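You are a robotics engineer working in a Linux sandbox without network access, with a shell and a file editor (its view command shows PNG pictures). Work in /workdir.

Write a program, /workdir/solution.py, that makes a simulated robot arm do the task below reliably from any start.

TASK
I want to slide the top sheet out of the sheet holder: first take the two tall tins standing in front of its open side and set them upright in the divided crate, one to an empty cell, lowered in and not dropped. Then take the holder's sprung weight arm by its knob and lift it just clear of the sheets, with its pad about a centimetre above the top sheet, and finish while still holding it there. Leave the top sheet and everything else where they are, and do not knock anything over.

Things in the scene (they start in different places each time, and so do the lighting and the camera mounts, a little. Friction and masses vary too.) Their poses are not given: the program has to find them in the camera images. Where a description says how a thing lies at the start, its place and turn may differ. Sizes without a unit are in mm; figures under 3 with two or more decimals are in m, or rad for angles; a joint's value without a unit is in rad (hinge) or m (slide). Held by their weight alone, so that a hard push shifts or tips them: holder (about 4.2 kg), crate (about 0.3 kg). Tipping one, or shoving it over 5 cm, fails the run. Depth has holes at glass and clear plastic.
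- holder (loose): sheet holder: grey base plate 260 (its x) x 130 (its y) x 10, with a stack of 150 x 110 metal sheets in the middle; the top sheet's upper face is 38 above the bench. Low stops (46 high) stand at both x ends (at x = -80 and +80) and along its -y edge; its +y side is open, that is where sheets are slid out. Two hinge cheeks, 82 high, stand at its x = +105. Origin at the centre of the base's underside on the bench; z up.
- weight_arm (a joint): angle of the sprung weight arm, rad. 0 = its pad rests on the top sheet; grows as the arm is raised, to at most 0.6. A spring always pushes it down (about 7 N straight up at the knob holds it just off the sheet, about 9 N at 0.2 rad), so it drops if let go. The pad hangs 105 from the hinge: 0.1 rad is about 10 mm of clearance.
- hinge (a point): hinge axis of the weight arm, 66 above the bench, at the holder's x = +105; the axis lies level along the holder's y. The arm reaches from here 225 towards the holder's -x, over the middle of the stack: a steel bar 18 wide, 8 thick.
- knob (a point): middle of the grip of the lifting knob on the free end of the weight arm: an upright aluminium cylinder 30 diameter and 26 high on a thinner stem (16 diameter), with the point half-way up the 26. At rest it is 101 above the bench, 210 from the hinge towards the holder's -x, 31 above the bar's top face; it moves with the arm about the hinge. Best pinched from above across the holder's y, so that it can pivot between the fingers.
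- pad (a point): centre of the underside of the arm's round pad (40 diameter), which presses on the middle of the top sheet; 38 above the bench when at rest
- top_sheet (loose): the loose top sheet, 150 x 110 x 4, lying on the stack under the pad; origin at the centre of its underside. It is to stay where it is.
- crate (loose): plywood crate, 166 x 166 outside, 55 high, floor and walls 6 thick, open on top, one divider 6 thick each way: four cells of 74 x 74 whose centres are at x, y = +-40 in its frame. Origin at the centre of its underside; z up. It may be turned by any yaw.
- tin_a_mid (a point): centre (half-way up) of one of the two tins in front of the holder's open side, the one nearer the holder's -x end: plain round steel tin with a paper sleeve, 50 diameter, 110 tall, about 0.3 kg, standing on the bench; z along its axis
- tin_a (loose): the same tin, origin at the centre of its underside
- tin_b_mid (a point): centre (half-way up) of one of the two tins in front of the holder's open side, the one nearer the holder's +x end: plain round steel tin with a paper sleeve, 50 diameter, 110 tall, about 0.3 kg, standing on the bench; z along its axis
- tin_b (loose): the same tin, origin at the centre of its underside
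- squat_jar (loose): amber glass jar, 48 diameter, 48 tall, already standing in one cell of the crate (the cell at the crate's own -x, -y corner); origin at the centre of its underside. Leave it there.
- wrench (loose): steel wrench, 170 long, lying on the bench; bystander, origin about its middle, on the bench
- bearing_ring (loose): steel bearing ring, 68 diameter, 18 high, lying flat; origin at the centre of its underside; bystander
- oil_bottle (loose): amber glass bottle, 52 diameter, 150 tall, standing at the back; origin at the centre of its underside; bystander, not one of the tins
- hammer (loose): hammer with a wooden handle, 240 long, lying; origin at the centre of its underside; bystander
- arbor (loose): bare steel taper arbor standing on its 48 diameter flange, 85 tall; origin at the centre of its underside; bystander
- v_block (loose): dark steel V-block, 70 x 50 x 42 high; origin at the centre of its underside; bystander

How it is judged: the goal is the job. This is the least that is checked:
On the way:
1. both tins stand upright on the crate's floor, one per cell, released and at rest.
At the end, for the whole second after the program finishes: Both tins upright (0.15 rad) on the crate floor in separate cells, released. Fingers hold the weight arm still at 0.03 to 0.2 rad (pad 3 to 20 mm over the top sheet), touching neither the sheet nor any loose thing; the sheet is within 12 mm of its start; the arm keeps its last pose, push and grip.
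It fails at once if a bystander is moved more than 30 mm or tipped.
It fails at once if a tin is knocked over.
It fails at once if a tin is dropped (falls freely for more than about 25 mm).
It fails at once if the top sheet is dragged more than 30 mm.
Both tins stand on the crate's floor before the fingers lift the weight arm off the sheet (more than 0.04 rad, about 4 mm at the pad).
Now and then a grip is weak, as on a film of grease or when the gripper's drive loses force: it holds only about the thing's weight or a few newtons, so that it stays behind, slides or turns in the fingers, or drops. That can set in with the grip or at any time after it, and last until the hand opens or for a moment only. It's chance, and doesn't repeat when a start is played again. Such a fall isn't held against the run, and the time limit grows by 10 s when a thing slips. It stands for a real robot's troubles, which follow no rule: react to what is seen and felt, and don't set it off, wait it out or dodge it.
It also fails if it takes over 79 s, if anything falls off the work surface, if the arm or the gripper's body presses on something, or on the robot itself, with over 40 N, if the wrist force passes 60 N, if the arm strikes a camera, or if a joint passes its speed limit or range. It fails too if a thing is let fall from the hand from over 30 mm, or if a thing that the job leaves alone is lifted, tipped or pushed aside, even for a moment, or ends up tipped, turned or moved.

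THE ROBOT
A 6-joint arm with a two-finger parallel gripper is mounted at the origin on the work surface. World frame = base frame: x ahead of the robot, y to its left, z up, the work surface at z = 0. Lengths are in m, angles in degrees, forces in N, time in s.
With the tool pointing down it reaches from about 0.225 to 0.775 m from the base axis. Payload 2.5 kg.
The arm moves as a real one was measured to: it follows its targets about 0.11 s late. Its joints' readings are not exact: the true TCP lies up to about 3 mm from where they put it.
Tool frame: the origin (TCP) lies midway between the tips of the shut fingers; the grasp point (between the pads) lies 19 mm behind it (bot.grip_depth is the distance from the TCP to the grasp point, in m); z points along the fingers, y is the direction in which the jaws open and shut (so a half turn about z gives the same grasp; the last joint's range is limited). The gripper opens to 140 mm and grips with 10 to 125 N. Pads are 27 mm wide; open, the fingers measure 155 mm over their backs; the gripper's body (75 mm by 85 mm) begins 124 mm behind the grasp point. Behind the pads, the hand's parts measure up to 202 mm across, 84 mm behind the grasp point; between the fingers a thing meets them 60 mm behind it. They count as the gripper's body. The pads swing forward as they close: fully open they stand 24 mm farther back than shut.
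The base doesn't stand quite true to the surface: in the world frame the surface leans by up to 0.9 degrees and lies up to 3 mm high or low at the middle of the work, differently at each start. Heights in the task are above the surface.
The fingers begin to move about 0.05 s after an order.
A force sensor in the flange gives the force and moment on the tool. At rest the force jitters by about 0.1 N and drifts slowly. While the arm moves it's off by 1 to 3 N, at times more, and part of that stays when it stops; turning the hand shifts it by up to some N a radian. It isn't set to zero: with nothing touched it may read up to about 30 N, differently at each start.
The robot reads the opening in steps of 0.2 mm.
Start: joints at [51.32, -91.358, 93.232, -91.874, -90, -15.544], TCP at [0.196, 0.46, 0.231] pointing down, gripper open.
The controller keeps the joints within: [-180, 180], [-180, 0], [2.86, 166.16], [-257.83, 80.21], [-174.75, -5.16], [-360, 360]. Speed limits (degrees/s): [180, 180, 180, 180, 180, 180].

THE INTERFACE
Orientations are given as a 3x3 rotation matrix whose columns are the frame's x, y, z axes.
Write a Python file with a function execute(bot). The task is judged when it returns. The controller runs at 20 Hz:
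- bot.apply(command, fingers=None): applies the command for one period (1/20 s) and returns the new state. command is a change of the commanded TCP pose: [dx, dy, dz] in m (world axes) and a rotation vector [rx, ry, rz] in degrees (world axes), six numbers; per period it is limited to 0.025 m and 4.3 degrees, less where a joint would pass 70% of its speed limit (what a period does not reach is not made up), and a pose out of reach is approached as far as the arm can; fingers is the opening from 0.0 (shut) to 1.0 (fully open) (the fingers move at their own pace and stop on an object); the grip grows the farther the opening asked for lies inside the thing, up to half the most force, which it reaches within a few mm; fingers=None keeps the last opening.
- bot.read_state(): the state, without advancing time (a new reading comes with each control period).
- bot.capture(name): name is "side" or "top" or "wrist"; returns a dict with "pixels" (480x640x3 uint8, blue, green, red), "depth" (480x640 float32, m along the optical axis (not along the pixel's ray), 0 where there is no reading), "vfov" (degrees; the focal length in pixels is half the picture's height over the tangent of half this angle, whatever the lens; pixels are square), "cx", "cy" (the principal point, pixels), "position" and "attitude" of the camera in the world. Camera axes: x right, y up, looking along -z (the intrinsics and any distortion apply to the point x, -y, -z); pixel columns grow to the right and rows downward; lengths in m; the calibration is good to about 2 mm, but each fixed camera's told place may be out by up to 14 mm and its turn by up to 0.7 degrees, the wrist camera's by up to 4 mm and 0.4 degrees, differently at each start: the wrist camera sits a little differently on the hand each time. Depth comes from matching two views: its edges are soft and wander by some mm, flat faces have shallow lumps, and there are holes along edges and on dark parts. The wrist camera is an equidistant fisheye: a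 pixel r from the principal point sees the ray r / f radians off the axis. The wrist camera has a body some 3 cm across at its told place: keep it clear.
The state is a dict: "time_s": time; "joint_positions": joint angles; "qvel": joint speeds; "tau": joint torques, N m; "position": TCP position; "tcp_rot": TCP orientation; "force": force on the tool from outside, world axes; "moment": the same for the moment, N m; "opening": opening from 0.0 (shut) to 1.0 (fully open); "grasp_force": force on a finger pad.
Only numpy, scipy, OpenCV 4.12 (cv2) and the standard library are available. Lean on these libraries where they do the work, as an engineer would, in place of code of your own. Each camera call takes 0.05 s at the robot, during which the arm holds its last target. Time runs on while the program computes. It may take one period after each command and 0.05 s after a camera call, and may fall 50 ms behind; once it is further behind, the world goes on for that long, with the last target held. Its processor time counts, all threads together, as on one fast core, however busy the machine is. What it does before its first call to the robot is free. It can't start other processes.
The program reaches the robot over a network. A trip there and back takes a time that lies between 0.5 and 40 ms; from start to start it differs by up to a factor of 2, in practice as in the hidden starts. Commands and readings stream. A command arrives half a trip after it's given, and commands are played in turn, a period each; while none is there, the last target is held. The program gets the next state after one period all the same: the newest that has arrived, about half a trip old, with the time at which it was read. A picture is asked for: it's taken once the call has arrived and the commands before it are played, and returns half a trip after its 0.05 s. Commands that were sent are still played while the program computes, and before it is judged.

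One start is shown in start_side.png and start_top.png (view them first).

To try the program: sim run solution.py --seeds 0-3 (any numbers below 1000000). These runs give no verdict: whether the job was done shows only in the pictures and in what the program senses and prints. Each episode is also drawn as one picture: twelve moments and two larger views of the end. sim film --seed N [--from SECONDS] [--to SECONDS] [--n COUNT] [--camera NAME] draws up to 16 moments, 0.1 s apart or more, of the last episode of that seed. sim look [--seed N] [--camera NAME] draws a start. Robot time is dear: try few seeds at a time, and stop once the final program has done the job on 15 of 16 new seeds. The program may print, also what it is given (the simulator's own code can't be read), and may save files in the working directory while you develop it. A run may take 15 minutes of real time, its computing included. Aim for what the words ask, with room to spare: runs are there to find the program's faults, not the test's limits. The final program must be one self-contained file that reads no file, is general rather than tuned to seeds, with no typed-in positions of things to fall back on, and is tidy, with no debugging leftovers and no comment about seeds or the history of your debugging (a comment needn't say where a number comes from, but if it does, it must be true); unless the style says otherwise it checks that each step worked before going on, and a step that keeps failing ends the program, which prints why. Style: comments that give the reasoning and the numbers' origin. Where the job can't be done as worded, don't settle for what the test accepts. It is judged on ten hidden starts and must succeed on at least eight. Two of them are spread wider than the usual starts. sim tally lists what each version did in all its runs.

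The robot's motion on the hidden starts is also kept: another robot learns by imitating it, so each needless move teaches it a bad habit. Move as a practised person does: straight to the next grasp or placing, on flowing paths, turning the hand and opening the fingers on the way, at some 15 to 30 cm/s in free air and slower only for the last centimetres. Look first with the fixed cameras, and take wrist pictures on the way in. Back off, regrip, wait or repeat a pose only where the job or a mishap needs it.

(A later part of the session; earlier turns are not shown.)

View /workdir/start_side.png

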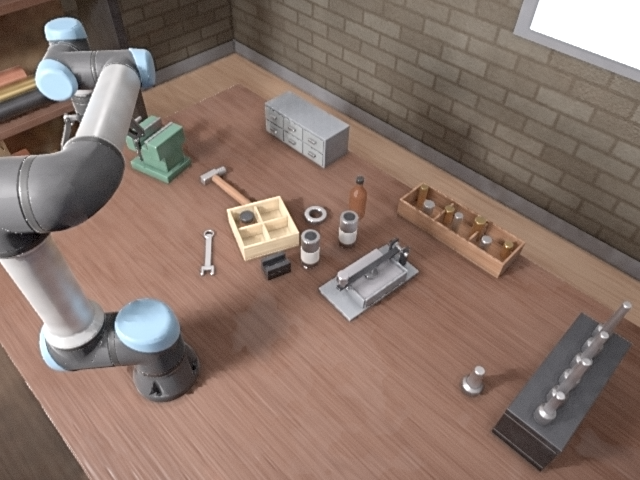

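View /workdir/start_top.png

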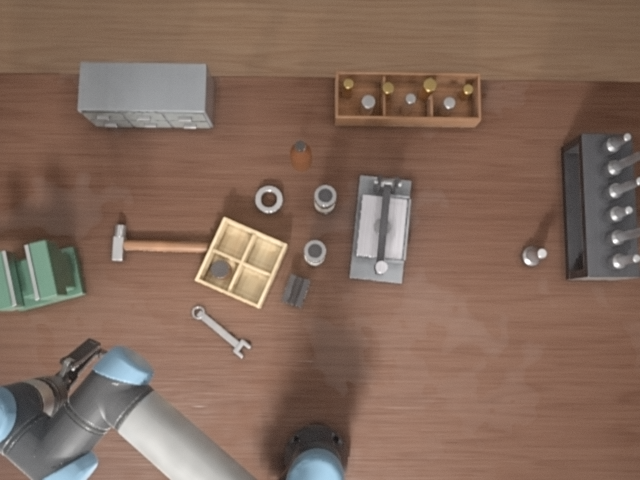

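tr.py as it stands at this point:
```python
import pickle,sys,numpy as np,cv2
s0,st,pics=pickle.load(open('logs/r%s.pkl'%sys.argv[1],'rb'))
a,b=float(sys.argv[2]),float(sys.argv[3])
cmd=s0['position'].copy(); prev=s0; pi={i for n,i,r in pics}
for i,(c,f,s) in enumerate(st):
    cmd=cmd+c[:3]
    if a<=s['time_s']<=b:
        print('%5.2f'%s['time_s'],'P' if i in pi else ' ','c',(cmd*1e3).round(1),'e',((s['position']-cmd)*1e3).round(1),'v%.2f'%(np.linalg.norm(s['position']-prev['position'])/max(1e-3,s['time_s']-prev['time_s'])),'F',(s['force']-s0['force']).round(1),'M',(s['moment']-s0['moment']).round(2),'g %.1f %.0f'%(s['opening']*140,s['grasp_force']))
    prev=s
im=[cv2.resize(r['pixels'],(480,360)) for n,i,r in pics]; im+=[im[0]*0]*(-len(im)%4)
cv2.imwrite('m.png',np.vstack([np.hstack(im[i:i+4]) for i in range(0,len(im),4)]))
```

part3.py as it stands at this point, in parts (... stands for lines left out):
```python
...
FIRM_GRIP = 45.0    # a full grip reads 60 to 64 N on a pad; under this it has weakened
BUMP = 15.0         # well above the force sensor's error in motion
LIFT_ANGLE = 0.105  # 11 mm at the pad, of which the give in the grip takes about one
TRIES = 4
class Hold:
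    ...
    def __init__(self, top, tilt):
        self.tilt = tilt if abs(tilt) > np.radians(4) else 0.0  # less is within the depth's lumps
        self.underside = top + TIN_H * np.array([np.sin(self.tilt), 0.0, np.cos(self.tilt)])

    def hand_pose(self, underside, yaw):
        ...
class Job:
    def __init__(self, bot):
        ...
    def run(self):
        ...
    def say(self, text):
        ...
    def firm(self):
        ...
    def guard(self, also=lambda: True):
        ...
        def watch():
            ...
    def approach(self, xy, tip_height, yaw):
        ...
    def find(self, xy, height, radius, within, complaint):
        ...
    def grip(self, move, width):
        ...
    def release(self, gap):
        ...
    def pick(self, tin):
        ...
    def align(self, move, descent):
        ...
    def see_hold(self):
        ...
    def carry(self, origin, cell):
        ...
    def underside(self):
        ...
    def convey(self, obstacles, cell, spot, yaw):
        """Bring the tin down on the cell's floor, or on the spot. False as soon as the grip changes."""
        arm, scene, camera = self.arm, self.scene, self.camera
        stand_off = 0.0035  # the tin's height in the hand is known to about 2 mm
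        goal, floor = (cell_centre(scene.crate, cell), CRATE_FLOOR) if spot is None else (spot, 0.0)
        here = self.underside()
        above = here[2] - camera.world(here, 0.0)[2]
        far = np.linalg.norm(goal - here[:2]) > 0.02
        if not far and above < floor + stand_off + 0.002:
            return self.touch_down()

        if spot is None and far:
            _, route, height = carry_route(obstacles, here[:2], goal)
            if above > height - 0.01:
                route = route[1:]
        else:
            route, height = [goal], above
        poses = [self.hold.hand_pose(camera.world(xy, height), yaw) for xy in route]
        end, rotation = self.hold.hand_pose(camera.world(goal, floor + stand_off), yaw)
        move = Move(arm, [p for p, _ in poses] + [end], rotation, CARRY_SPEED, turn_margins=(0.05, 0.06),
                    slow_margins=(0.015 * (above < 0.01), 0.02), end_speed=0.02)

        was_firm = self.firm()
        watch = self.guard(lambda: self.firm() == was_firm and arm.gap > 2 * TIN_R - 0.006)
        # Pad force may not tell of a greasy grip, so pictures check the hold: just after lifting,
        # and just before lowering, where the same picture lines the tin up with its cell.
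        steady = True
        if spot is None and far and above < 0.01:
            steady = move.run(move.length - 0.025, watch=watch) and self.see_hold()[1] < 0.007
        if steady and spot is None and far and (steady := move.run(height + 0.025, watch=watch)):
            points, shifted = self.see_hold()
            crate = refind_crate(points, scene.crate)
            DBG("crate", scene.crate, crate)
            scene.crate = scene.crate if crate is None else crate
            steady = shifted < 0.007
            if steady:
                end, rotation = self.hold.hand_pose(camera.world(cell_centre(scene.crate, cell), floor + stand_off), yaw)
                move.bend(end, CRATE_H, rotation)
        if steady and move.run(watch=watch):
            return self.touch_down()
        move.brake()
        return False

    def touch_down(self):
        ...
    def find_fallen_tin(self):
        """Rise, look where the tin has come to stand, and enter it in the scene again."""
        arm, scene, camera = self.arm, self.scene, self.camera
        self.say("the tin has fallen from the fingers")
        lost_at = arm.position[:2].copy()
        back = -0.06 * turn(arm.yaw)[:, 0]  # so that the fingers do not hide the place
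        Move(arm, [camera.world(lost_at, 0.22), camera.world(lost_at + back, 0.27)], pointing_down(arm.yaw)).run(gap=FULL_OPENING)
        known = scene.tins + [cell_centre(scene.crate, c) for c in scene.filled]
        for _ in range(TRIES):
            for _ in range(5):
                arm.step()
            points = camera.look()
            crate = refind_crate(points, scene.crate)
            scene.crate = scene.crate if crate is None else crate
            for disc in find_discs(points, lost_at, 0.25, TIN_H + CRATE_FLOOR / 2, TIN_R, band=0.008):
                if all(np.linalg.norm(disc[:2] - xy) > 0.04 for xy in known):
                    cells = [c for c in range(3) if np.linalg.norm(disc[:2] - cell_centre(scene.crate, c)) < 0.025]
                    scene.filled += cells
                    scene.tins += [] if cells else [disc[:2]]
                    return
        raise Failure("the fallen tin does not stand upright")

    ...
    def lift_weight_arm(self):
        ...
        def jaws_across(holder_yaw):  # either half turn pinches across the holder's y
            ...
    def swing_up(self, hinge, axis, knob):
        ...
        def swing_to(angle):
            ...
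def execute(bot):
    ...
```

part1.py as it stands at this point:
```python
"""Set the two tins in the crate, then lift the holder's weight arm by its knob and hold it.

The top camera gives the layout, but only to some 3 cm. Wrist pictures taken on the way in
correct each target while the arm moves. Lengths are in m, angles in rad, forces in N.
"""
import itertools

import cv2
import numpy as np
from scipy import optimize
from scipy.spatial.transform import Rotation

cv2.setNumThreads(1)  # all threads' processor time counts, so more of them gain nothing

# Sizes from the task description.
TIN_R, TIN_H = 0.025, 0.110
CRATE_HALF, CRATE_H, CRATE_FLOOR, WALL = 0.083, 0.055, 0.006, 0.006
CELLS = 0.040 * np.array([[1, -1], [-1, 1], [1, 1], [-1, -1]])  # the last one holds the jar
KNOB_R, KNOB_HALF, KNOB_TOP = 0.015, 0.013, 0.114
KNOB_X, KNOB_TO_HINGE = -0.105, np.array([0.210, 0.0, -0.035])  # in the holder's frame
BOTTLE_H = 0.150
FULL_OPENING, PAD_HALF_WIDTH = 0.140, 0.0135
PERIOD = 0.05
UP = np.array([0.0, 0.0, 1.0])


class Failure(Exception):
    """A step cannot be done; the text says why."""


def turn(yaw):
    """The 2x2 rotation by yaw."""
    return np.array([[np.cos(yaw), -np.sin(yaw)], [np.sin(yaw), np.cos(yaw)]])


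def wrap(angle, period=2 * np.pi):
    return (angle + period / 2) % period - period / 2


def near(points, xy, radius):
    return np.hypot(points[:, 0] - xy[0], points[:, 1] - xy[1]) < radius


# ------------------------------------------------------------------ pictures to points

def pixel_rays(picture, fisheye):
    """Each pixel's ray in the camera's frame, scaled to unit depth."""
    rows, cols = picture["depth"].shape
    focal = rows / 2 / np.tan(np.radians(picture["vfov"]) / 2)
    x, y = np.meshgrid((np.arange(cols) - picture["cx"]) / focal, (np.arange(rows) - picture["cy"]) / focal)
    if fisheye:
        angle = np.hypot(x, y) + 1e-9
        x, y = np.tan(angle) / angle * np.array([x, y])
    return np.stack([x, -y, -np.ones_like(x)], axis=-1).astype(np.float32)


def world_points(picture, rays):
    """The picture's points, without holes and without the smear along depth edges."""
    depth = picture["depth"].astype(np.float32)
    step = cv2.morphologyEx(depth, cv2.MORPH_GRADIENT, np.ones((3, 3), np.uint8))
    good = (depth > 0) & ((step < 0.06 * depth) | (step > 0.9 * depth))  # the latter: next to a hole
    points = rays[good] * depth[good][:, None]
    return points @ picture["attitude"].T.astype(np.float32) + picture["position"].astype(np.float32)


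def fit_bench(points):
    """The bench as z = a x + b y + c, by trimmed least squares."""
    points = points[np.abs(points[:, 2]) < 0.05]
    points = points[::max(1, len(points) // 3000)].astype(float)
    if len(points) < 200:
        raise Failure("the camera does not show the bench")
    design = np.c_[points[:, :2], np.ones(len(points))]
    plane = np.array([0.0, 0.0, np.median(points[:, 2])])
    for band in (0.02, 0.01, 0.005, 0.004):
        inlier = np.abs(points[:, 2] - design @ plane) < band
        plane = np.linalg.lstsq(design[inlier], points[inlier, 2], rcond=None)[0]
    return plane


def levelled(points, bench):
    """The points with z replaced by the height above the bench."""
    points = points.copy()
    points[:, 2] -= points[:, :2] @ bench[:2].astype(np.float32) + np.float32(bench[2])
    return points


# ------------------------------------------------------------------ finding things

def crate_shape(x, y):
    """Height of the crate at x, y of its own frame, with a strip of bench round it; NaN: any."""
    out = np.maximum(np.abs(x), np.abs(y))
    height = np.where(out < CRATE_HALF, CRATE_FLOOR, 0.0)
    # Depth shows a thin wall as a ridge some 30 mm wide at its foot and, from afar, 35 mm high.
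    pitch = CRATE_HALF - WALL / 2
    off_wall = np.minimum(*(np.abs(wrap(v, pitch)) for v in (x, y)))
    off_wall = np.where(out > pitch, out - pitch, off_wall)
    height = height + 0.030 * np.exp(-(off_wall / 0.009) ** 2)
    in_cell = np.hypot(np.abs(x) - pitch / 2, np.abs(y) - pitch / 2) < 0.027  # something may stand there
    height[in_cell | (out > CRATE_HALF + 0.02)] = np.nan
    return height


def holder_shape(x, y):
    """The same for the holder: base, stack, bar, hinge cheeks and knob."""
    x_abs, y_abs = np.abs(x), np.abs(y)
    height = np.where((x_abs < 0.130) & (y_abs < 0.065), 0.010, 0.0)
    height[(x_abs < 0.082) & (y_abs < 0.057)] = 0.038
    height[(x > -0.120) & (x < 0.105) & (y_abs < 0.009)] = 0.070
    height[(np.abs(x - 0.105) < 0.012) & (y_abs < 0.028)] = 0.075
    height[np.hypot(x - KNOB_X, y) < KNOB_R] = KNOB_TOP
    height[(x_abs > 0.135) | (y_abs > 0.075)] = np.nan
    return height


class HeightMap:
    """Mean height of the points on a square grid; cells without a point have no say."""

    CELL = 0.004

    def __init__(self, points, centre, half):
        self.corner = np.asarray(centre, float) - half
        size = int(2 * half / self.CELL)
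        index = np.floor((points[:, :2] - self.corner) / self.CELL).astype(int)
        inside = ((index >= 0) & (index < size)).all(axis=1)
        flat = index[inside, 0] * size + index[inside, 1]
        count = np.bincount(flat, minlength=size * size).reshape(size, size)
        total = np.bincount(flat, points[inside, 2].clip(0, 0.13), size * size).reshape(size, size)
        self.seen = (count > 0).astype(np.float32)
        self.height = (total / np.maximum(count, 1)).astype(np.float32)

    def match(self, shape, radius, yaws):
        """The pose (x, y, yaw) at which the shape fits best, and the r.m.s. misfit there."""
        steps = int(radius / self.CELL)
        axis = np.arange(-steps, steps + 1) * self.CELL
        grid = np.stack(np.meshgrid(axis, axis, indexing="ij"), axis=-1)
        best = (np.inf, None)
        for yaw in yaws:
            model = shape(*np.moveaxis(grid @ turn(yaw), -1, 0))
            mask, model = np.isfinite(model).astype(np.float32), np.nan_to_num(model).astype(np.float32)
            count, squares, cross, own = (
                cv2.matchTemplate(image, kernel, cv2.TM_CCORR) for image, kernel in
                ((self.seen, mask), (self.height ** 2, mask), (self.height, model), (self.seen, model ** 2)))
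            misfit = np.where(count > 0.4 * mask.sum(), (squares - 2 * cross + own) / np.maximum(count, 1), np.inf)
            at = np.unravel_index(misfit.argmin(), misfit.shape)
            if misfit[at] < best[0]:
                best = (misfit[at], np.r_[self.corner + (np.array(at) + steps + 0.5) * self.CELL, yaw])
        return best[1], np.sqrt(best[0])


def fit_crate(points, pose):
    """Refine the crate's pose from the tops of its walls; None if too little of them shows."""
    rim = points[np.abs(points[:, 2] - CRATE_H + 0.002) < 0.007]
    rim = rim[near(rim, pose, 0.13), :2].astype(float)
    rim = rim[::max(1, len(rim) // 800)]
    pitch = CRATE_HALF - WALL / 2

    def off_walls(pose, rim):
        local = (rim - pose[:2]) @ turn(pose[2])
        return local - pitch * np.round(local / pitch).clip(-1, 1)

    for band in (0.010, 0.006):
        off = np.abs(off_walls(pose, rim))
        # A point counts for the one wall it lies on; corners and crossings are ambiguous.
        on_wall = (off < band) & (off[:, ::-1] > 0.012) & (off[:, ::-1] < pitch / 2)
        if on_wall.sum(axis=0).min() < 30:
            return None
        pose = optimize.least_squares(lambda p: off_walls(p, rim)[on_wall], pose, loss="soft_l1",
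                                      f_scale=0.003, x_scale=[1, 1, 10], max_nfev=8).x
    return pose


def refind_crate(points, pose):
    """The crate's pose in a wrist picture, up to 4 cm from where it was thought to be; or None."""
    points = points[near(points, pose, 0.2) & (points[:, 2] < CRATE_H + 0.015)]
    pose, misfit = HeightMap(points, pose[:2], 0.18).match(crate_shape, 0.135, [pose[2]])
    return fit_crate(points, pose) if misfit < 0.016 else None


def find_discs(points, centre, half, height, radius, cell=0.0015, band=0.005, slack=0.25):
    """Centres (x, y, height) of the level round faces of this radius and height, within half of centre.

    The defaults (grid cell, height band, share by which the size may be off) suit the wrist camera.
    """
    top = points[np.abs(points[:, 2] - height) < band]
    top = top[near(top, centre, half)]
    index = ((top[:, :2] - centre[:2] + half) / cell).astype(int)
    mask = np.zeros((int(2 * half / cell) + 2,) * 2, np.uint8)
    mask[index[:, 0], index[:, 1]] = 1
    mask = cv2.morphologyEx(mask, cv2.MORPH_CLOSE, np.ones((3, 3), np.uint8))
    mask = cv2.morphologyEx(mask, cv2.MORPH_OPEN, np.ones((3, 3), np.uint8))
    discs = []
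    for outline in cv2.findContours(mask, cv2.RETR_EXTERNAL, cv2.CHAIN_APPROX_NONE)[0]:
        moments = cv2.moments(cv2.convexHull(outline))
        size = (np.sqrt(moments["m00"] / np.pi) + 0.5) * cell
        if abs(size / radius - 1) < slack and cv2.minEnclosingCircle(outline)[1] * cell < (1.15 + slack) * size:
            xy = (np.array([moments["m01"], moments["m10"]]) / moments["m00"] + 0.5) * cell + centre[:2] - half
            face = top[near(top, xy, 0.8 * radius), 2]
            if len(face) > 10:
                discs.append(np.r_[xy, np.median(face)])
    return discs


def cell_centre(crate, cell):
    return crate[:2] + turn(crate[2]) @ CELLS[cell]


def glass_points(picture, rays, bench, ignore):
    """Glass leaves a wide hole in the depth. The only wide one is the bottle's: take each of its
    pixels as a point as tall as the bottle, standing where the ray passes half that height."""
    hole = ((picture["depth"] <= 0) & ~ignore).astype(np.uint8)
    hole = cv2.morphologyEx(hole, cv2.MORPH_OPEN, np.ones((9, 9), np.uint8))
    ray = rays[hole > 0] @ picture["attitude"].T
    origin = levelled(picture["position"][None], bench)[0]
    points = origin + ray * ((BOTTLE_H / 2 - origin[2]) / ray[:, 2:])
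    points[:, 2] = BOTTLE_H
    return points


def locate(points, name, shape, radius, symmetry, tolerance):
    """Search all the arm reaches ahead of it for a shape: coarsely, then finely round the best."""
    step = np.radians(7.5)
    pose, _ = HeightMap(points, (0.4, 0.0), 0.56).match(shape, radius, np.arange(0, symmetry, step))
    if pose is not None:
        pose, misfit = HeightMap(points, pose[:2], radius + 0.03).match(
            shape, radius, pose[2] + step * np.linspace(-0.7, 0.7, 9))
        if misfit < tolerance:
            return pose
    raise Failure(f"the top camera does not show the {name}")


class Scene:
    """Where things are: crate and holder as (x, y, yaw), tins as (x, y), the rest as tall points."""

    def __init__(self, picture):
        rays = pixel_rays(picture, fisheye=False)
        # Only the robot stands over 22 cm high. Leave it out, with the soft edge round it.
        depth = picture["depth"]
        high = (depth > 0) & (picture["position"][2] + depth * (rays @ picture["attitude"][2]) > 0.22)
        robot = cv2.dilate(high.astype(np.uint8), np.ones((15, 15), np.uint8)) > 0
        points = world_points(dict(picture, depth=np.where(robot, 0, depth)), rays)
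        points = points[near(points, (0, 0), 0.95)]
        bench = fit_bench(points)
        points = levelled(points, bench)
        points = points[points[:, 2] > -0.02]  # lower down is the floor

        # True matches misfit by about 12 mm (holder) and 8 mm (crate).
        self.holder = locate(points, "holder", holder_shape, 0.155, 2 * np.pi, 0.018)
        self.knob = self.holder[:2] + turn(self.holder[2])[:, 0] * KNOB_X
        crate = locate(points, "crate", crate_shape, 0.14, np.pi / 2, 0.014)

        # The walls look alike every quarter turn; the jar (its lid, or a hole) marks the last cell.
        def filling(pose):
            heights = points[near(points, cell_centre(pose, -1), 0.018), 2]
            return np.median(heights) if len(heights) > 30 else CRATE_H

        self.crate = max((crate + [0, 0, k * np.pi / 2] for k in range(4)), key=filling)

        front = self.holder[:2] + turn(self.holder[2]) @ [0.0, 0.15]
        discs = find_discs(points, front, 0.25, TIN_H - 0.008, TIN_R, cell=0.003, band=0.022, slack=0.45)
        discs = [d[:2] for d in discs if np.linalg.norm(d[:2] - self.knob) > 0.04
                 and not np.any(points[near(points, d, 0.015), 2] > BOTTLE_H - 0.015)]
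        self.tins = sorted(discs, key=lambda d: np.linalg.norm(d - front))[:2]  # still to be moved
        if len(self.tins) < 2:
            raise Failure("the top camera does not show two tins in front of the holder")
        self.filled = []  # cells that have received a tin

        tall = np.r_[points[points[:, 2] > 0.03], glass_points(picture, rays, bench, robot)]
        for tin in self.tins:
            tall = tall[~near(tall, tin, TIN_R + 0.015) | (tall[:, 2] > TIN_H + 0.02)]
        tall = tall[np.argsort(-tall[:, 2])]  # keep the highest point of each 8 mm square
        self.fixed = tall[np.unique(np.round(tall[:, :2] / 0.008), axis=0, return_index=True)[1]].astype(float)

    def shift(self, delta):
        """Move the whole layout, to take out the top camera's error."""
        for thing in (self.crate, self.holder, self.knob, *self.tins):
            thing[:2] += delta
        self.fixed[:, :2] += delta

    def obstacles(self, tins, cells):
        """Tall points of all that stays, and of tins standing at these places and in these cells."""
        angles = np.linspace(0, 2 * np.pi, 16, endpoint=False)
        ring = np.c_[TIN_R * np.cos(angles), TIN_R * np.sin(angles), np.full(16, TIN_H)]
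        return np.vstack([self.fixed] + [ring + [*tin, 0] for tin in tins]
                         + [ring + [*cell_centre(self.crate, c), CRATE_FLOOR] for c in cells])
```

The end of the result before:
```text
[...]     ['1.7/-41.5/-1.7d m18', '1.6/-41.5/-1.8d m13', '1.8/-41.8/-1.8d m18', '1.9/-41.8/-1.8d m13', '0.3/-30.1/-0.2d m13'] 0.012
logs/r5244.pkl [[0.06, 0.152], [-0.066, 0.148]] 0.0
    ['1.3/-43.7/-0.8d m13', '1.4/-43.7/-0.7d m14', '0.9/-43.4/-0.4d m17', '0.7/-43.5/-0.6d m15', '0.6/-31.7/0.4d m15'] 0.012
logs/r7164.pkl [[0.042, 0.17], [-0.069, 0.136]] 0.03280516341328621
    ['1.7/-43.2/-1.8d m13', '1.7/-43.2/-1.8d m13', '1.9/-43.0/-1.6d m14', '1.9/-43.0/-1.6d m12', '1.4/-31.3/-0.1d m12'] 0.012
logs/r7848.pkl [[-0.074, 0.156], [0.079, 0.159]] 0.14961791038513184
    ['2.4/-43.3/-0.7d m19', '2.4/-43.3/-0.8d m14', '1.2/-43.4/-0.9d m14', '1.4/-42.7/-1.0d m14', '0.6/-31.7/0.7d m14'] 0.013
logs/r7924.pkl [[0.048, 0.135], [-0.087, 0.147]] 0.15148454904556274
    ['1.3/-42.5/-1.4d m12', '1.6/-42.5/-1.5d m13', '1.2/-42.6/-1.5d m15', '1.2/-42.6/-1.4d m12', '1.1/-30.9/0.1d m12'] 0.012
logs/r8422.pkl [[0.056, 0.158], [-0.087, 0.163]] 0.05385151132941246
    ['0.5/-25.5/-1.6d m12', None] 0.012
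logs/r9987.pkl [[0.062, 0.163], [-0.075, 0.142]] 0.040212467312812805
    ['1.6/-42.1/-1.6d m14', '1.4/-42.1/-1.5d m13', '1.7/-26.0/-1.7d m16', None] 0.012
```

```bash
cd /workdir; python3 - <<'E'
s=open('part3.py').read()
s=s.replace("np.radians(4) else","np.radians(3) else")
s=s.replace('''            crate = refind_crate(points, scene.crate)
            DBG''','''            crate = fit_crate(points, scene.crate)
            DBG''')
open('part3.py','w').write(s)
s=open('part1.py').read()
s=s.replace("misfit < 0.016","misfit < 0.017")
open('part1.py','w').write(s)
E
mkdir -p old; mv logs/* old/; cat part1.py part2.py part3.py rec.py > dev.py; sim run dev.py --seeds 12-23 | grep -v -e drawn -e printed -e " crate \[" -e "hold \[ *0.00.*-0.04"
```

```text
seed 12: ran (18.37 s, 0.38 s of it while the program computed)
  peaks (forces smoothed over 0.04 s; joint_speed as a share of its limit): {'wrist_N': 16.23, 'joint_speed': 0.34}
          touch 6 11.2217
      7.5 s: a tin stands in the crate
          touch 6 9.4041
     13.7 s: a tin stands in the crate
          knob [-0.0002  0.     -0.0295 -0.0252] 0.0101 0.0001 [ 1.6444 -0.7678 -7.4761]
     17.1 s: holding the weight arm, its pad 10 mm above the sheet
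    /workdir/logs/r19997.pkl
seed 13: ran (20.36 s, 0.38 s of it while the program computed)
  peaks (forces smoothed over 0.04 s; joint_speed as a share of its limit): {'wrist_N': 13.76, 'joint_speed': 0.31}
          touch 6 12.9224
      8.0 s: a tin stands in the crate
          touch 7 12.2431
     15.4 s: a tin stands in the crate
          knob [-0.0002  0.     -0.0296 -0.004 ] 0.0101 0.0 [ 4.1002 -0.8888 -9.4506]
     19.1 s: holding the weight arm, its pad 10 mm above the sheet
    /workdir/logs/r20002.pkl
seed 14: ran (20.73 s, 0.38 s of it while the program computed)
  peaks (forces smoothed over 0.04 s; joint_speed as a share of its limit): {'wrist_N': 13.53, 'joint_speed': 0.22}
          touch 7 9.9966
      8.5 s: a tin stands in the crate
          touch 7 12.2021
     15.4 s: a tin stands in the crate
          knob [ 0.0008  0.     -0.0295  0.0138] 0.01 -0.0001 [-1.0013  0.2131 -8.0545]
     19.4 s: holding the weight arm, its pad 10 mm above the sheet
    /workdir/logs/r19999.pkl
seed 15: ran (17.52 s, 0.38 s of it while the program computed)
  peaks (forces smoothed over 0.04 s; joint_speed as a share of its limit): {'wrist_N': 16.6, 'joint_speed': 0.2}
          touch 5 8.8281
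      7.2 s: a tin stands in the crate
          touch 6 15.7819
     12.7 s: a tin stands in the crate
          knob [ 0.0006  0.     -0.0306  0.0144] 0.01 -0.0009 [-0.556  -0.1238 -7.6845]
     16.2 s: holding the weight arm, its pad 10 mm above the sheet
    /workdir/logs/r20000.pkl
seed 16: ran (19.87 s, 0.37 s of it while the program computed)
  peaks (forces smoothed over 0.04 s; joint_speed as a share of its limit): {'wrist_N': 14.46, 'joint_speed': 0.27}
          hold [ 0.0012  0.     -0.0338 -0.0287]
      4.2 s: weak grip: 12 N now, the tin has slid 8 mm
          notouch
          touch 4 9.8479
      9.0 s: a tin stands in the crate
          touch 4 10.2032
     15.0 s: a tin stands in the crate
          knob [ 0.002   0.     -0.031   0.0006] 0.0099 0.0002 [ 0.3714 -0.2283 -7.8525]
     18.6 s: holding the weight arm, its pad 10 mm above the sheet
    /workdir/logs/r22454.pkl
seed 17: ran (18.68 s, 0.35 s of it while the program computed)
  peaks (forces smoothed over 0.04 s; joint_speed as a share of its limit): {'wrist_N': 14.22, 'joint_speed': 0.23}
          touch 5 8.7979
      7.7 s: a tin stands in the crate
          touch 5 10.4777
     13.6 s: a tin stands in the crate
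          knob [-0.001   0.     -0.0303  0.0181] 0.0102 -0.0002 [ 0.0956 -0.212  -8.8408]
     17.4 s: holding the weight arm, its pad 10 mm above the sheet
    /workdir/logs/r22701.pkl
seed 18: ran (19.53 s, 0.39 s of it while the program computed)
  peaks (forces smoothed over 0.04 s; joint_speed as a share of its limit): {'wrist_N': 14.33, 'joint_speed': 0.32}
          touch 6 10.8214
      7.4 s: a tin stands in the crate
          touch 7 10.4429
     14.5 s: a tin stands in the crate
          knob [ 0.0005  0.     -0.0295  0.0298] 0.01 -0.0002 [ 1.4173 -0.9235 -8.3081]
     18.2 s: holding the weight arm, its pad 10 mm above the sheet
    /workdir/logs/r22957.pkl
seed 19: ran (20.66 s, 0.4 s of it while the program computed)
  peaks (forces smoothed over 0.04 s; joint_speed as a share of its limit): {'wrist_N': 15.79, 'joint_speed': 0.23}
          hold [ 0.0004  0.     -0.0333 -0.0048]
      4.2 s: weak grip: 5 N now, the tin has slid 9 mm
          notouch
          touch 5 10.3128
      9.5 s: a tin stands in the crate
          touch 5 12.7316
     15.8 s: a tin stands in the crate
          knob [ 0.0014  0.     -0.0305  0.0165] 0.0101 -0.0003 [-1.7047  0.5988 -7.1249]
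     19.4 s: holding the weight arm, its pad 10 mm above the sheet
    /workdir/logs/r23469.pkl
seed 20: ran (18.28 s, 0.35 s of it while the program computed)
  peaks (forces smoothed over 0.04 s; joint_speed as a share of its limit): {'wrist_N': 15.25, 'joint_speed': 0.24}
          touch 4 8.9391
      7.4 s: a tin stands in the crate
          touch 5 11.2092
     13.2 s: a tin stands in the crate
          knob [ 0.0002  0.     -0.0309  0.0192] 0.0101 0.0001 [-1.5726 -0.1591 -8.3744]
     17.0 s: holding the weight arm, its pad 10 mm above the sheet
    /workdir/logs/r25531.pkl
seed 21: ran (20.61 s, 0.41 s of it while the program computed)
  peaks (forces smoothed over 0.04 s; joint_speed as a share of its limit): {'wrist_N': 17.22, 'joint_speed': 0.31}
      4.4 s: weak grip: 42 N now, the tin has slid -0 mm
          touch 1 7.1972
          hold [ 0.0014  0.     -0.0306 -0.025 ]
      5.9 s: weak grip: 23 N now, the tin has slid 11 mm
          touch 2 4.2066
          touch 4 13.307
     10.2 s: a tin stands in the crate
          touch 4 9.4776
     16.4 s: a tin stands in the crate
          knob [-0.0004  0.     -0.0312  0.0069] 0.0101 -0.0002 [-0.0971 -0.0925 -8.8605]
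     19.3 s: holding the weight arm, its pad 10 mm above the sheet
    /workdir/logs/r26816.pkl
seed 22: ran (19.48 s, 0.4 s of it while the program computed)
  peaks (forces smoothed over 0.04 s; joint_speed as a share of its limit): {'wrist_N': 13.63, 'joint_speed': 0.24}
          touch 5 14.6523
      8.4 s: a tin stands in the crate
          touch 4 7.6483
     14.3 s: a tin stands in the crate
          knob [ 0.0003  0.     -0.0309 -0.0028] 0.0101 -0.0002 [-2.5348 -1.3546 -7.0024]
     18.2 s: holding the weight arm, its pad 10 mm above the sheet
    /workdir/logs/r26846.pkl
seed 23: ran (17.22 s, 0.38 s of it while the program computed)
  peaks (forces smoothed over 0.04 s; joint_speed as a share of its limit): {'wrist_N': 16.94, 'joint_speed': 0.27}
          touch 4 15.4472
      7.1 s: a tin stands in the crate
          touch 4 7.9185
     12.5 s: a tin stands in the crate
          knob [ 0.0007  0.     -0.0308  0.0115] 0.0101 0.0004 [ 0.2274 -0.4264 -8.6654]
     15.9 s: holding the weight arm, its pad 10 mm above the sheet
    /workdir/logs/r28297.pkl
12 run
```

```bash
cd /workdir; python3 tr.py 26816 3.9 7.2; python3 tr.py 23469 3.9 6; sim film --seed 21 --from 3.8 --to 7.2 --n 12 --camera wrist
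```

```text
 3.92   c [600.7  46.3  70.4] e [ 0.  -0.1  0.6] v0.01 F [-1.9 -0.8  5.5] M [-0.35  0.11 -0.01] g 47.8 62
 3.97   c [600.7  46.3  70.4] e [ 0.3 -0.1  0.7] v0.01 F [-2.2  0.6  9.8] M [-0.18  0.94 -0.04] g 47.8 63
 4.02   c [600.7  46.3  71.4] e [ 0.3 -0.1 -0.2] v0.00 F [-2.4  0.5  8.5] M [-0.16  0.86 -0.03] g 47.8 63
 4.07   c [600.7  46.3  73.9] e [ 0.1 -0.1 -2.6] v0.00 F [-1.1  0.9  0.9] M [-0.16  0.34 -0.01] g 47.8 62
 4.12   c [600.7  46.3  77.8] e [-0.2 -0.  -5.8] v0.02 F [-0.7  0.8 -3.9] M [ 0.01  0.01 -0.02] g 47.8 61
 4.17   c [600.7  46.3  81.8] e [-0.4  0.  -7.7] v0.04 F [-0.9  0.5 -4.1] M [-0.01  0.03 -0.03] g 47.8 61
 4.22   c [600.7  46.3  85.9] e [-0.4  0.  -8.5] v0.07 F [-0.5  1.  -3. ] M [-0.04  0.05 -0.02] g 48.1 52
 4.27   c [600.7  46.3  91.4] e [ -0.3   0.  -10.1] v0.08 F [ 0.   0.7 -4.1] M [-0.01  0.01 -0.02] g 48.3 43
 4.32   c [600.7  46.3  91.4] e [-0.3  0.  -5.9] v0.09 F [-0.8  1.3 -2.4] M [-0.04  0.07 -0.02] g 48.3 42
 4.37   c [600.7  46.3  91.4] e [-0.   0.  -2.5] v0.07 F [ 0.3  1.6 -1.5] M [-0.05  0.   -0.01] g 48.3 42
 4.47 P c [600.8  46.   90.7] e [-0.2  0.3  0.2] v0.02 F [-0.5  0.6 -3.1] M [-0.01  0.05 -0.  ] g 48.3 42
 4.53   c [600.9  45.7  88.8] e [-0.2  0.5  1.9] v0.00 F [-0.5  0.7 -2.5] M [-0.02  0.05 -0.02] g 48.3 42
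 4.58   c [600.9  45.5  85.5] e [-0.2  0.4  4.4] v0.02 F [-0.4  1.  -2.1] M [-0.04  0.04 -0.  ] g 48.3 42
 4.62   c [601.   45.4  81.9] e [-0.2  0.3  6. ] v0.04 F [-1.   1.  -2.4] M [-0.04  0.01 -0.02] g 48.3 42
 4.67   c [601.   45.4  78.3] e [-0.2  0.2  6.8] v0.06 F [-0.9  1.4 -2.4] M [-0.06  0.01 -0.03] g 48.3 42
 4.72   c [601.   45.4  75.4] e [-0.2  0.1  6.4] v0.07 F [-0.8  1.6 -3.5] M [-0.03  0.01 -0.02] g 48.3 42
 4.78   c [601.   45.4  73.8] e [-0.2  0.1  4.8] v0.06 F [-0.5  1.5 -3.5] M [-0.04  0.01 -0.02] g 48.3 42
 4.83   c [601.   45.4  73.2] e [-0.3  0.   2.7] v0.05 F [-0.4  1.  -3.9] M [-0.02  0.03  0.01] g 48.3 41
 4.88   c [601.   45.4  72.6] e [-0.3  0.   1.7] v0.03 F [0.7 2.  3.7] M [ 0.07 -0.14 -0.  ] g 48.3 40
 4.92   c [601.   45.4  74.2] e [ 0.1 -0.  -0.6] v0.01 F [-0.8  1.9  4.9] M [-0.09  0.43 -0.01] g 48.3 41
 4.97   c [601.   45.4  74.2] e [ 0.  -0.  -0.5] v0.00 F [-0.4  1.7  0.1] M [-0.08  0.11 -0.02] g 48.3 40
 5.03   c [601.   45.4  74.2] e [-0.1  0.  -0.4] v0.00 F [-0.2  1.5  0.7] M [-0.02  0.   -0.01] g 58.3 0
 5.08   c [601.   45.4  74.2] e [ 0.  -0.  -0.1] v0.01 F [-0.3  1.   0.3] M [-0.02  0.01 -0.01] g 70.7 0
 5.12   c [601.   45.4  74.2] e [ 0. -0. -0.] v0.00 F [-0.4  1.4  0.4] M [-0.02  0.02 -0.02] g 83.2 0
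 5.22 P c [601.5  45.6  73.8] e [-0.5 -0.2  0.4] v0.00 F [-0.7  1.   0.3] M [-0.04  0.04 -0.01] g 88.0 0
 5.28   c [601.9  45.8  72.7] e [-0.7 -0.3  1.4] v0.01 F [-0.8  1.3  0.6] M [-0.03  0.04 -0.02] g 88.0 0
 5.33   c [602.   45.8  71.3] e [-0.4 -0.2  2.3] v0.01 F [-0.5  1.4  0. ] M [-0.03  0.   -0.02] g 78.0 0
 5.38   c [602.   45.8  70.6] e [-0.2 -0.1  2. ] v0.02 F [-0.3  0.6  0.6] M [-0.01  0.   -0.01] g 66.1 0
 5.42   c [602.   45.8  70.6] e [-0.1 -0.   1. ] v0.02 F [-0.8  1.3  0.5] M [-0.02 -0.   -0.04] g 64.1 0
 5.47   c [602.   45.8  70.6] e [-0.1 -0.   0.4] v0.01 F [-1.   1.1 -0.2] M [-0.02  0.01 -0.03] g 55.9 0
 5.53   c [602.   45.8  70.6] e [ 0.2 -0.1  0.5] v0.01 F [-2.8 -0.4  4.4] M [-0.34  0.38 -0.  ] g 47.8 62
 5.58   c [602.   45.8  70.6] e [ 0.4 -0.1  0.6] v0.01 F [-0.8  1.3  8.1] M [-0.11  0.4  -0.  ] g 47.8 63
 5.62   c [602.   45.8  71.5] e [ 0.4 -0.1 -0.3] v0.00 F [-0.4  1.1  6. ] M [-0.1   0.3  -0.02] g 47.8 63
 5.67   c [602.   45.8  73.9] e [ 0.2 -0.1 -2.6] v0.00 F [ 0.2  1.7 -2.3] M [-0.08 -0.17 -0.03] g 47.8 62
 5.72   c [602.   45.8  77.7] e [-0.3  0.  -5.7] v0.02 F [ 0.4  1.6 -3.7] M [ 0.   -0.32 -0.02] g 47.8 62
 5.78   c [602.   45.8  81.7] e [-0.4  0.  -7.5] v0.04 F [ 0.1  0.5 -4.8] M [-0.01  0.02 -0.01] g 47.8 61
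 5.83   c [602.   45.8  85.6] e [-0.4  0.  -8.3] v0.06 F [-0.5  0.7 -3. ] M [-0.    0.01 -0.02] g 48.8 29
 5.88   c [602.   45.8  85.6] e [-0.2  0.  -4.6] v0.07 F [ 0.7  0.8 -2. ] M [ 0.15 -0.66 -0.02] g 48.8 24
 5.92   c [602.   45.8  85.6] e [ 0.  -0.  -1.9] v0.05 F [-0.7  0.5 -1.2] M [-0.06  0.17 -0.01] g 48.8 23
 6.03 P c [602.   45.8  85. ] e [-0.   0.   0.2] v0.02 F [-0.6  0.6 -1.5] M [-0.    0.03 -0.02] g 48.8 22
 6.08   c [602.   45.8  84.4] e [ 0.  -0.   0.8] v0.00 F [-0.5  0.7  1. ] M [-0.01  0.07 -0.02] g 48.8 22
 6.12   c [602.   45.8  83.8] e [ 0.1 -0.   1.2] v0.00 F [-0.2  0.5  3. ] M [ 0.05 -0.04 -0.02] g 48.8 22
 6.17   c [602.   45.8  85. ] e [ 0.2 -0.  -0.3] v0.01 F [-0.8  1.   2.3] M [ 0.04 -0.08 -0.02] g 48.8 22
 6.22   c [602.   45.8  85. ] e [ 0.1  0.  -0.4] v0.00 F [-0.6  0.4 -0.2] M [ 0.03 -0.16 -0.03] g 48.8 22
 6.28   c [602.   45.8  85. ] e [-0.   0.  -0.2] v0.00 F [-1.4  0.4  0.5] M [ 0.01 -0.01 -0.04] g 58.8 0
 6.33   c [602.   45.8  85. ] e [ 0.  -0.  -0.1] v0.00 F [-1.5  0.2 -0. ] M [ 0.01 -0.01 -0.04] g 71.2 0
 6.38   c [602.   45.8  85. ] e [ 0. -0. -0.] v0.00 F [-1.2  0.4 -0. ] M [ 0.01  0.   -0.03] g 83.7 0
 6.48 P c [602.6  46.1  84.6] e [-0.5 -0.3  0.5] v0.00 F [-1.2  0.3  0.1] M [ 0.    0.01 -0.04] g 88.0 0
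 6.53   c [603.   46.4  82.9] e [-0.8 -0.4  2. ] v0.01 F [-0.8  0.2  0.1] M [ 0.    0.01 -0.02] g 88.0 0
 6.58   c [603.3  46.5  79.8] e [-0.6 -0.4  4.3] v0.02 F [-0.7  1.3 -0.2] M [ 0.02 -0.01 -0.04] g 88.0 0
 6.63   c [603.4  46.6  76.3] e [-0.3 -0.3  6.1] v0.04 F [-0.8  1.1 -0.1] M [ 0.   -0.01 -0.04] g 88.0 0
 6.68   c [603.4  46.6  73.2] e [-0.1 -0.1  6.5] v0.05 F [-0.8  1.2  1.2] M [-0.05  0.01 -0.02] g 88.0 0
 6.73   c [603.4  46.6  71.4] e [-0.  -0.1  5.3] v0.06 F [-1.1  0.9 -0. ] M [-0.03  0.   -0.02] g 78.0 0
 6.78   c [603.4  46.6  70.5] e [-0.1 -0.   3.4] v0.05 F [-1.3  0.7 -0.2] M [-0.03  0.   -0.03] g 66.1 0
 6.83   c [603.4  46.6  70.5] e [-0.1 -0.   1.6] v0.04 F [-0.8  1.2 -0.7] M [-0.01 -0.   -0.02] g 64.1 0
 6.88   c [603.4  46.6  70.5] e [-0.1  0.   0.6] v0.02 F [-0.4  1.  -0.2] M [-0.01  0.01 -0.01] g 55.9 0
 6.93   c [603.4  46.6  70.5] e [ 0.  -0.1  0.5] v0.00 F [-1.3 -0.8  5.3] M [-0.36  0.12 -0.01] g 47.8 62
 6.98   c [603.4  46.6  70.5] e [ 0.3 -0.1  0.7] v0.01 F [-1.8  0.7  8.9] M [-0.19  0.8  -0.01] g 47.8 63
 7.03   c [603.4  46.6  71.4] e [ 0.3 -0.1 -0.2] v0.00 F [-1.8  0.5  7.6] M [-0.17  0.72 -0.01] g 47.8 63
 7.08   c [603.4  46.6  73.9] e [ 0.2 -0.1 -2.5] v0.00 F [ 0.8  0.2 -1.5] M [-0.1  -0.28 -0.01] g 47.8 62
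 7.13   c [603.4  46.6  77.7] e [-0.3  0.  -5.7] v0.02 F [-0.1  0.8 -4.4] M [-0.03  0.09  0.01] g 47.8 62
 7.18   c [603.4  46.6  81.6] e [-0.4  0.1 -7.5] v0.04 F [-0.2  1.3 -4.2] M [-0.03  0.05  0.01] g 47.8 62
 3.92   c [568.9  35.4  71.1] e [ 0.4 -0.   0.7] v0.01 F [0.4 0.3 7.5] M [0.26 0.35 0.07] g 47.8 63
 3.97   c [568.9  35.4  72. ] e [ 0.4 -0.  -0.2] v0.00 F [0.4 0.5 6.5] M [0.23 0.29 0.06] g 47.8 63
 4.02   c [568.9  35.4  74.5] e [ 0.2 -0.  -2.6] v0.00 F [ 0.9  0.4 -2.1] M [ 0.09 -0.03  0.07] g 47.8 62
 4.07   c [568.9  35.4  78.4] e [-0.2  0.  -5.7] v0.02 F [ 1.  -0.4 -4.1] M [0.11 0.06 0.07] g 47.8 62
 4.12   c [568.9  35.4  82.3] e [-0.3  0.1 -7.5] v0.04 F [ 1.  -0.  -2.7] M [0.1  0.05 0.08] g 49.5 11
 4.17   c [568.9  35.4  82.3] e [-0.2  0.  -4.2] v0.06 F [1.  0.6 0. ] M [0.2  0.12 0.08] g 49.6 5
 4.22   c [568.9  35.4  82.3] e [ 0.1  0.  -1.7] v0.05 F [ 0.7  0.4 -0.3] M [0.21 0.09 0.08] g 49.8 5
 4.32 P c [568.9  35.4  81.7] e [0.1 0.  0.4] v0.02 F [ 0.9 -0.1 -0.4] M [0.13 0.05 0.08] g 49.8 5
 4.37   c [568.9  35.4  81.1] e [0.1 0.  0.9] v0.00 F [ 0.9 -0.1 -0. ] M [0.11 0.04 0.07] g 49.8 5
 4.42   c [568.9  35.4  80.5] e [ 0.1 -0.   1.2] v0.01 F [ 1.4 -0.   0.1] M [0.1  0.03 0.06] g 49.8 5
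 4.47   c [568.9  35.4  79.9] e [ 0.1 -0.   1.3] v0.01 F [0.6 0.6 0.2] M [0.07 0.02 0.07] g 49.8 5
 4.52   c [568.9  35.4  79.3] e [ 0.1 -0.   1.3] v0.01 F [ 0.9  0.2 -0.3] M [0.07 0.02 0.06] g 49.8 5
 4.57   c [568.9  35.4  78.7] e [ 0.  -0.   1.3] v0.01 F [ 1.   0.1 -0.2] M [0.07 0.02 0.07] g 49.8 5
 4.62   c [568.9  35.4  78.1] e [ 0.  -0.   1.3] v0.01 F [1.3 0.1 0.1] M [0.07 0.02 0.07] g 49.8 5
 4.67   c [568.9  35.4  77.5] e [ 0.  -0.   1.3] v0.01 F [ 1.7  0.  -0.1] M [0.07 0.03 0.07] g 49.8 5
 4.72   c [568.9  35.4  76.9] e [ 0.  -0.   1.3] v0.01 F [ 1.4 -0.4 -0.1] M [0.08 0.02 0.07] g 49.8 5
 4.77   c [568.9  35.4  76.3] e [ 0.  -0.   1.3] v0.01 F [ 0.7 -0.2  0.2] M [0.07 0.02 0.08] g 49.8 5
 4.82   c [568.9  35.4  75.7] e [ 0.  -0.   1.3] v0.01 F [ 0.7 -0.7 -0.1] M [0.08 0.02 0.08] g 49.8 5
 4.87   c [568.9  35.4  75.1] e [ 0.  -0.   1.3] v0.01 F [ 0.5 -0.7 -0. ] M [0.08 0.03 0.07] g 49.8 5
 4.92   c [568.9  35.4  74.5] e [ 0.  -0.   1.3] v0.01 F [ 0.8 -0.8  0.4] M [0.07 0.04 0.08] g 49.8 5
 4.97   c [568.9  35.4  73.9] e [ 0.  -0.   1.3] v0.01 F [ 1.1 -0.5  0. ] M [0.08 0.03 0.07] g 49.8 5
 5.02   c [568.9  35.4  73.3] e [ 0.  -0.   1.3] v0.01 F [ 0.7 -0.2 -0.1] M [0.08 0.04 0.07] g 49.8 5
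 5.07   c [568.9  35.4  72.7] e [ 0.  -0.   1.3] v0.01 F [ 1.3 -0.3 -0. ] M [0.08 0.03 0.08] g 49.8 5
 5.12   c [568.9  35.4  72.1] e [ 0.  -0.   1.3] v0.01 F [ 1.5 -0.2  0.4] M [0.08 0.04 0.07] g 49.8 5
 5.17   c [568.9  35.4  71.5] e [ 0.  -0.   1.3] v0.01 F [ 1.4 -0.5  0.2] M [0.09 0.04 0.08] g 49.8 5
 5.22   c [568.9  35.4  71.5] e [ 0.  -0.   0.7] v0.01 F [ 0.8 -0.   0.5] M [0.07 0.03 0.08] g 49.8 5
 5.27   c [568.9  35.4  71.5] e [-0.   0.   0.3] v0.01 F [1.3 0.2 0.1] M [0.1  0.06 0.07] g 59.8 0
 5.32   c [568.9  35.4  71.5] e [-0.   0.   0.1] v0.00 F [1.7 0.2 0.3] M [0.11 0.06 0.06] g 72.2 0
 5.37   c [568.9  35.4  71.5] e [-0.  0.  0.] v0.00 F [1.6 0.1 0.3] M [0.1  0.06 0.08] g 84.7 0
 5.47 P c [568.5  35.4  71.3] e [0.4 0.  0.2] v0.00 F [1.6 0.3 0. ] M [0.1  0.03 0.06] g 88.0 0
 5.53   c [568.4  35.4  70.8] e [ 0.3 -0.   0.6] v0.00 F [ 0.9  0.3 -0.1] M [0.1  0.05 0.07] g 88.0 0
 5.58   c [568.4  35.4  70.8] e [ 0.2 -0.   0.4] v0.01 F [ 1.2  0.  -0.5] M [0.1  0.05 0.07] g 78.0 0
 5.62   c [568.4  35.4  70.8] e [ 0.1 -0.   0.2] v0.01 F [ 1.2  0.1 -0.5] M [0.1  0.05 0.08] g 65.7 0
 5.67   c [568.4  35.4  70.8] e [ 0.  -0.   0.1] v0.00 F [ 1.  -0.3 -0.3] M [0.1  0.04 0.07] g 53.1 0
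 5.72   c [568.4  35.4  70.8] e [ 0.4 -0.1  0.4] v0.01 F [ 2.2 -0.4  4.9] M [ 0.18 -0.17  0.08] g 47.8 63
 5.78   c [568.4  35.4  70.8] e [ 0.3 -0.1  0.4] v0.00 F [ 1.8 -0.7  3.6] M [ 0.14 -0.08  0.08] g 47.8 63
 5.83   c [568.4  35.4  71.7] e [ 0.3 -0.1 -0.5] v0.00 F [ 1.6 -0.9  2.8] M [ 0.08 -0.17  0.08] g 47.8 63
 5.88   c [568.4  35.4  74.2] e [ 0.1 -0.  -2.9] v0.01 F [ 0.8 -0.2 -3.5] M [0.11 0.05 0.08] g 47.8 62
 5.92   c [568.4  35.4  78.1] e [-0.3  0.  -5.8] v0.02 F [ 0.2 -0.2 -3.8] M [0.12 0.05 0.08] g 47.8 62
 5.97   c [568.4  35.4  82. ] e [-0.3  0.  -7.5] v0.05 F [ 0.1 -0.4 -3.6] M [0.11 0.02 0.09] g 47.8 62
picture: /workdir/pics/part_0_21.png
```

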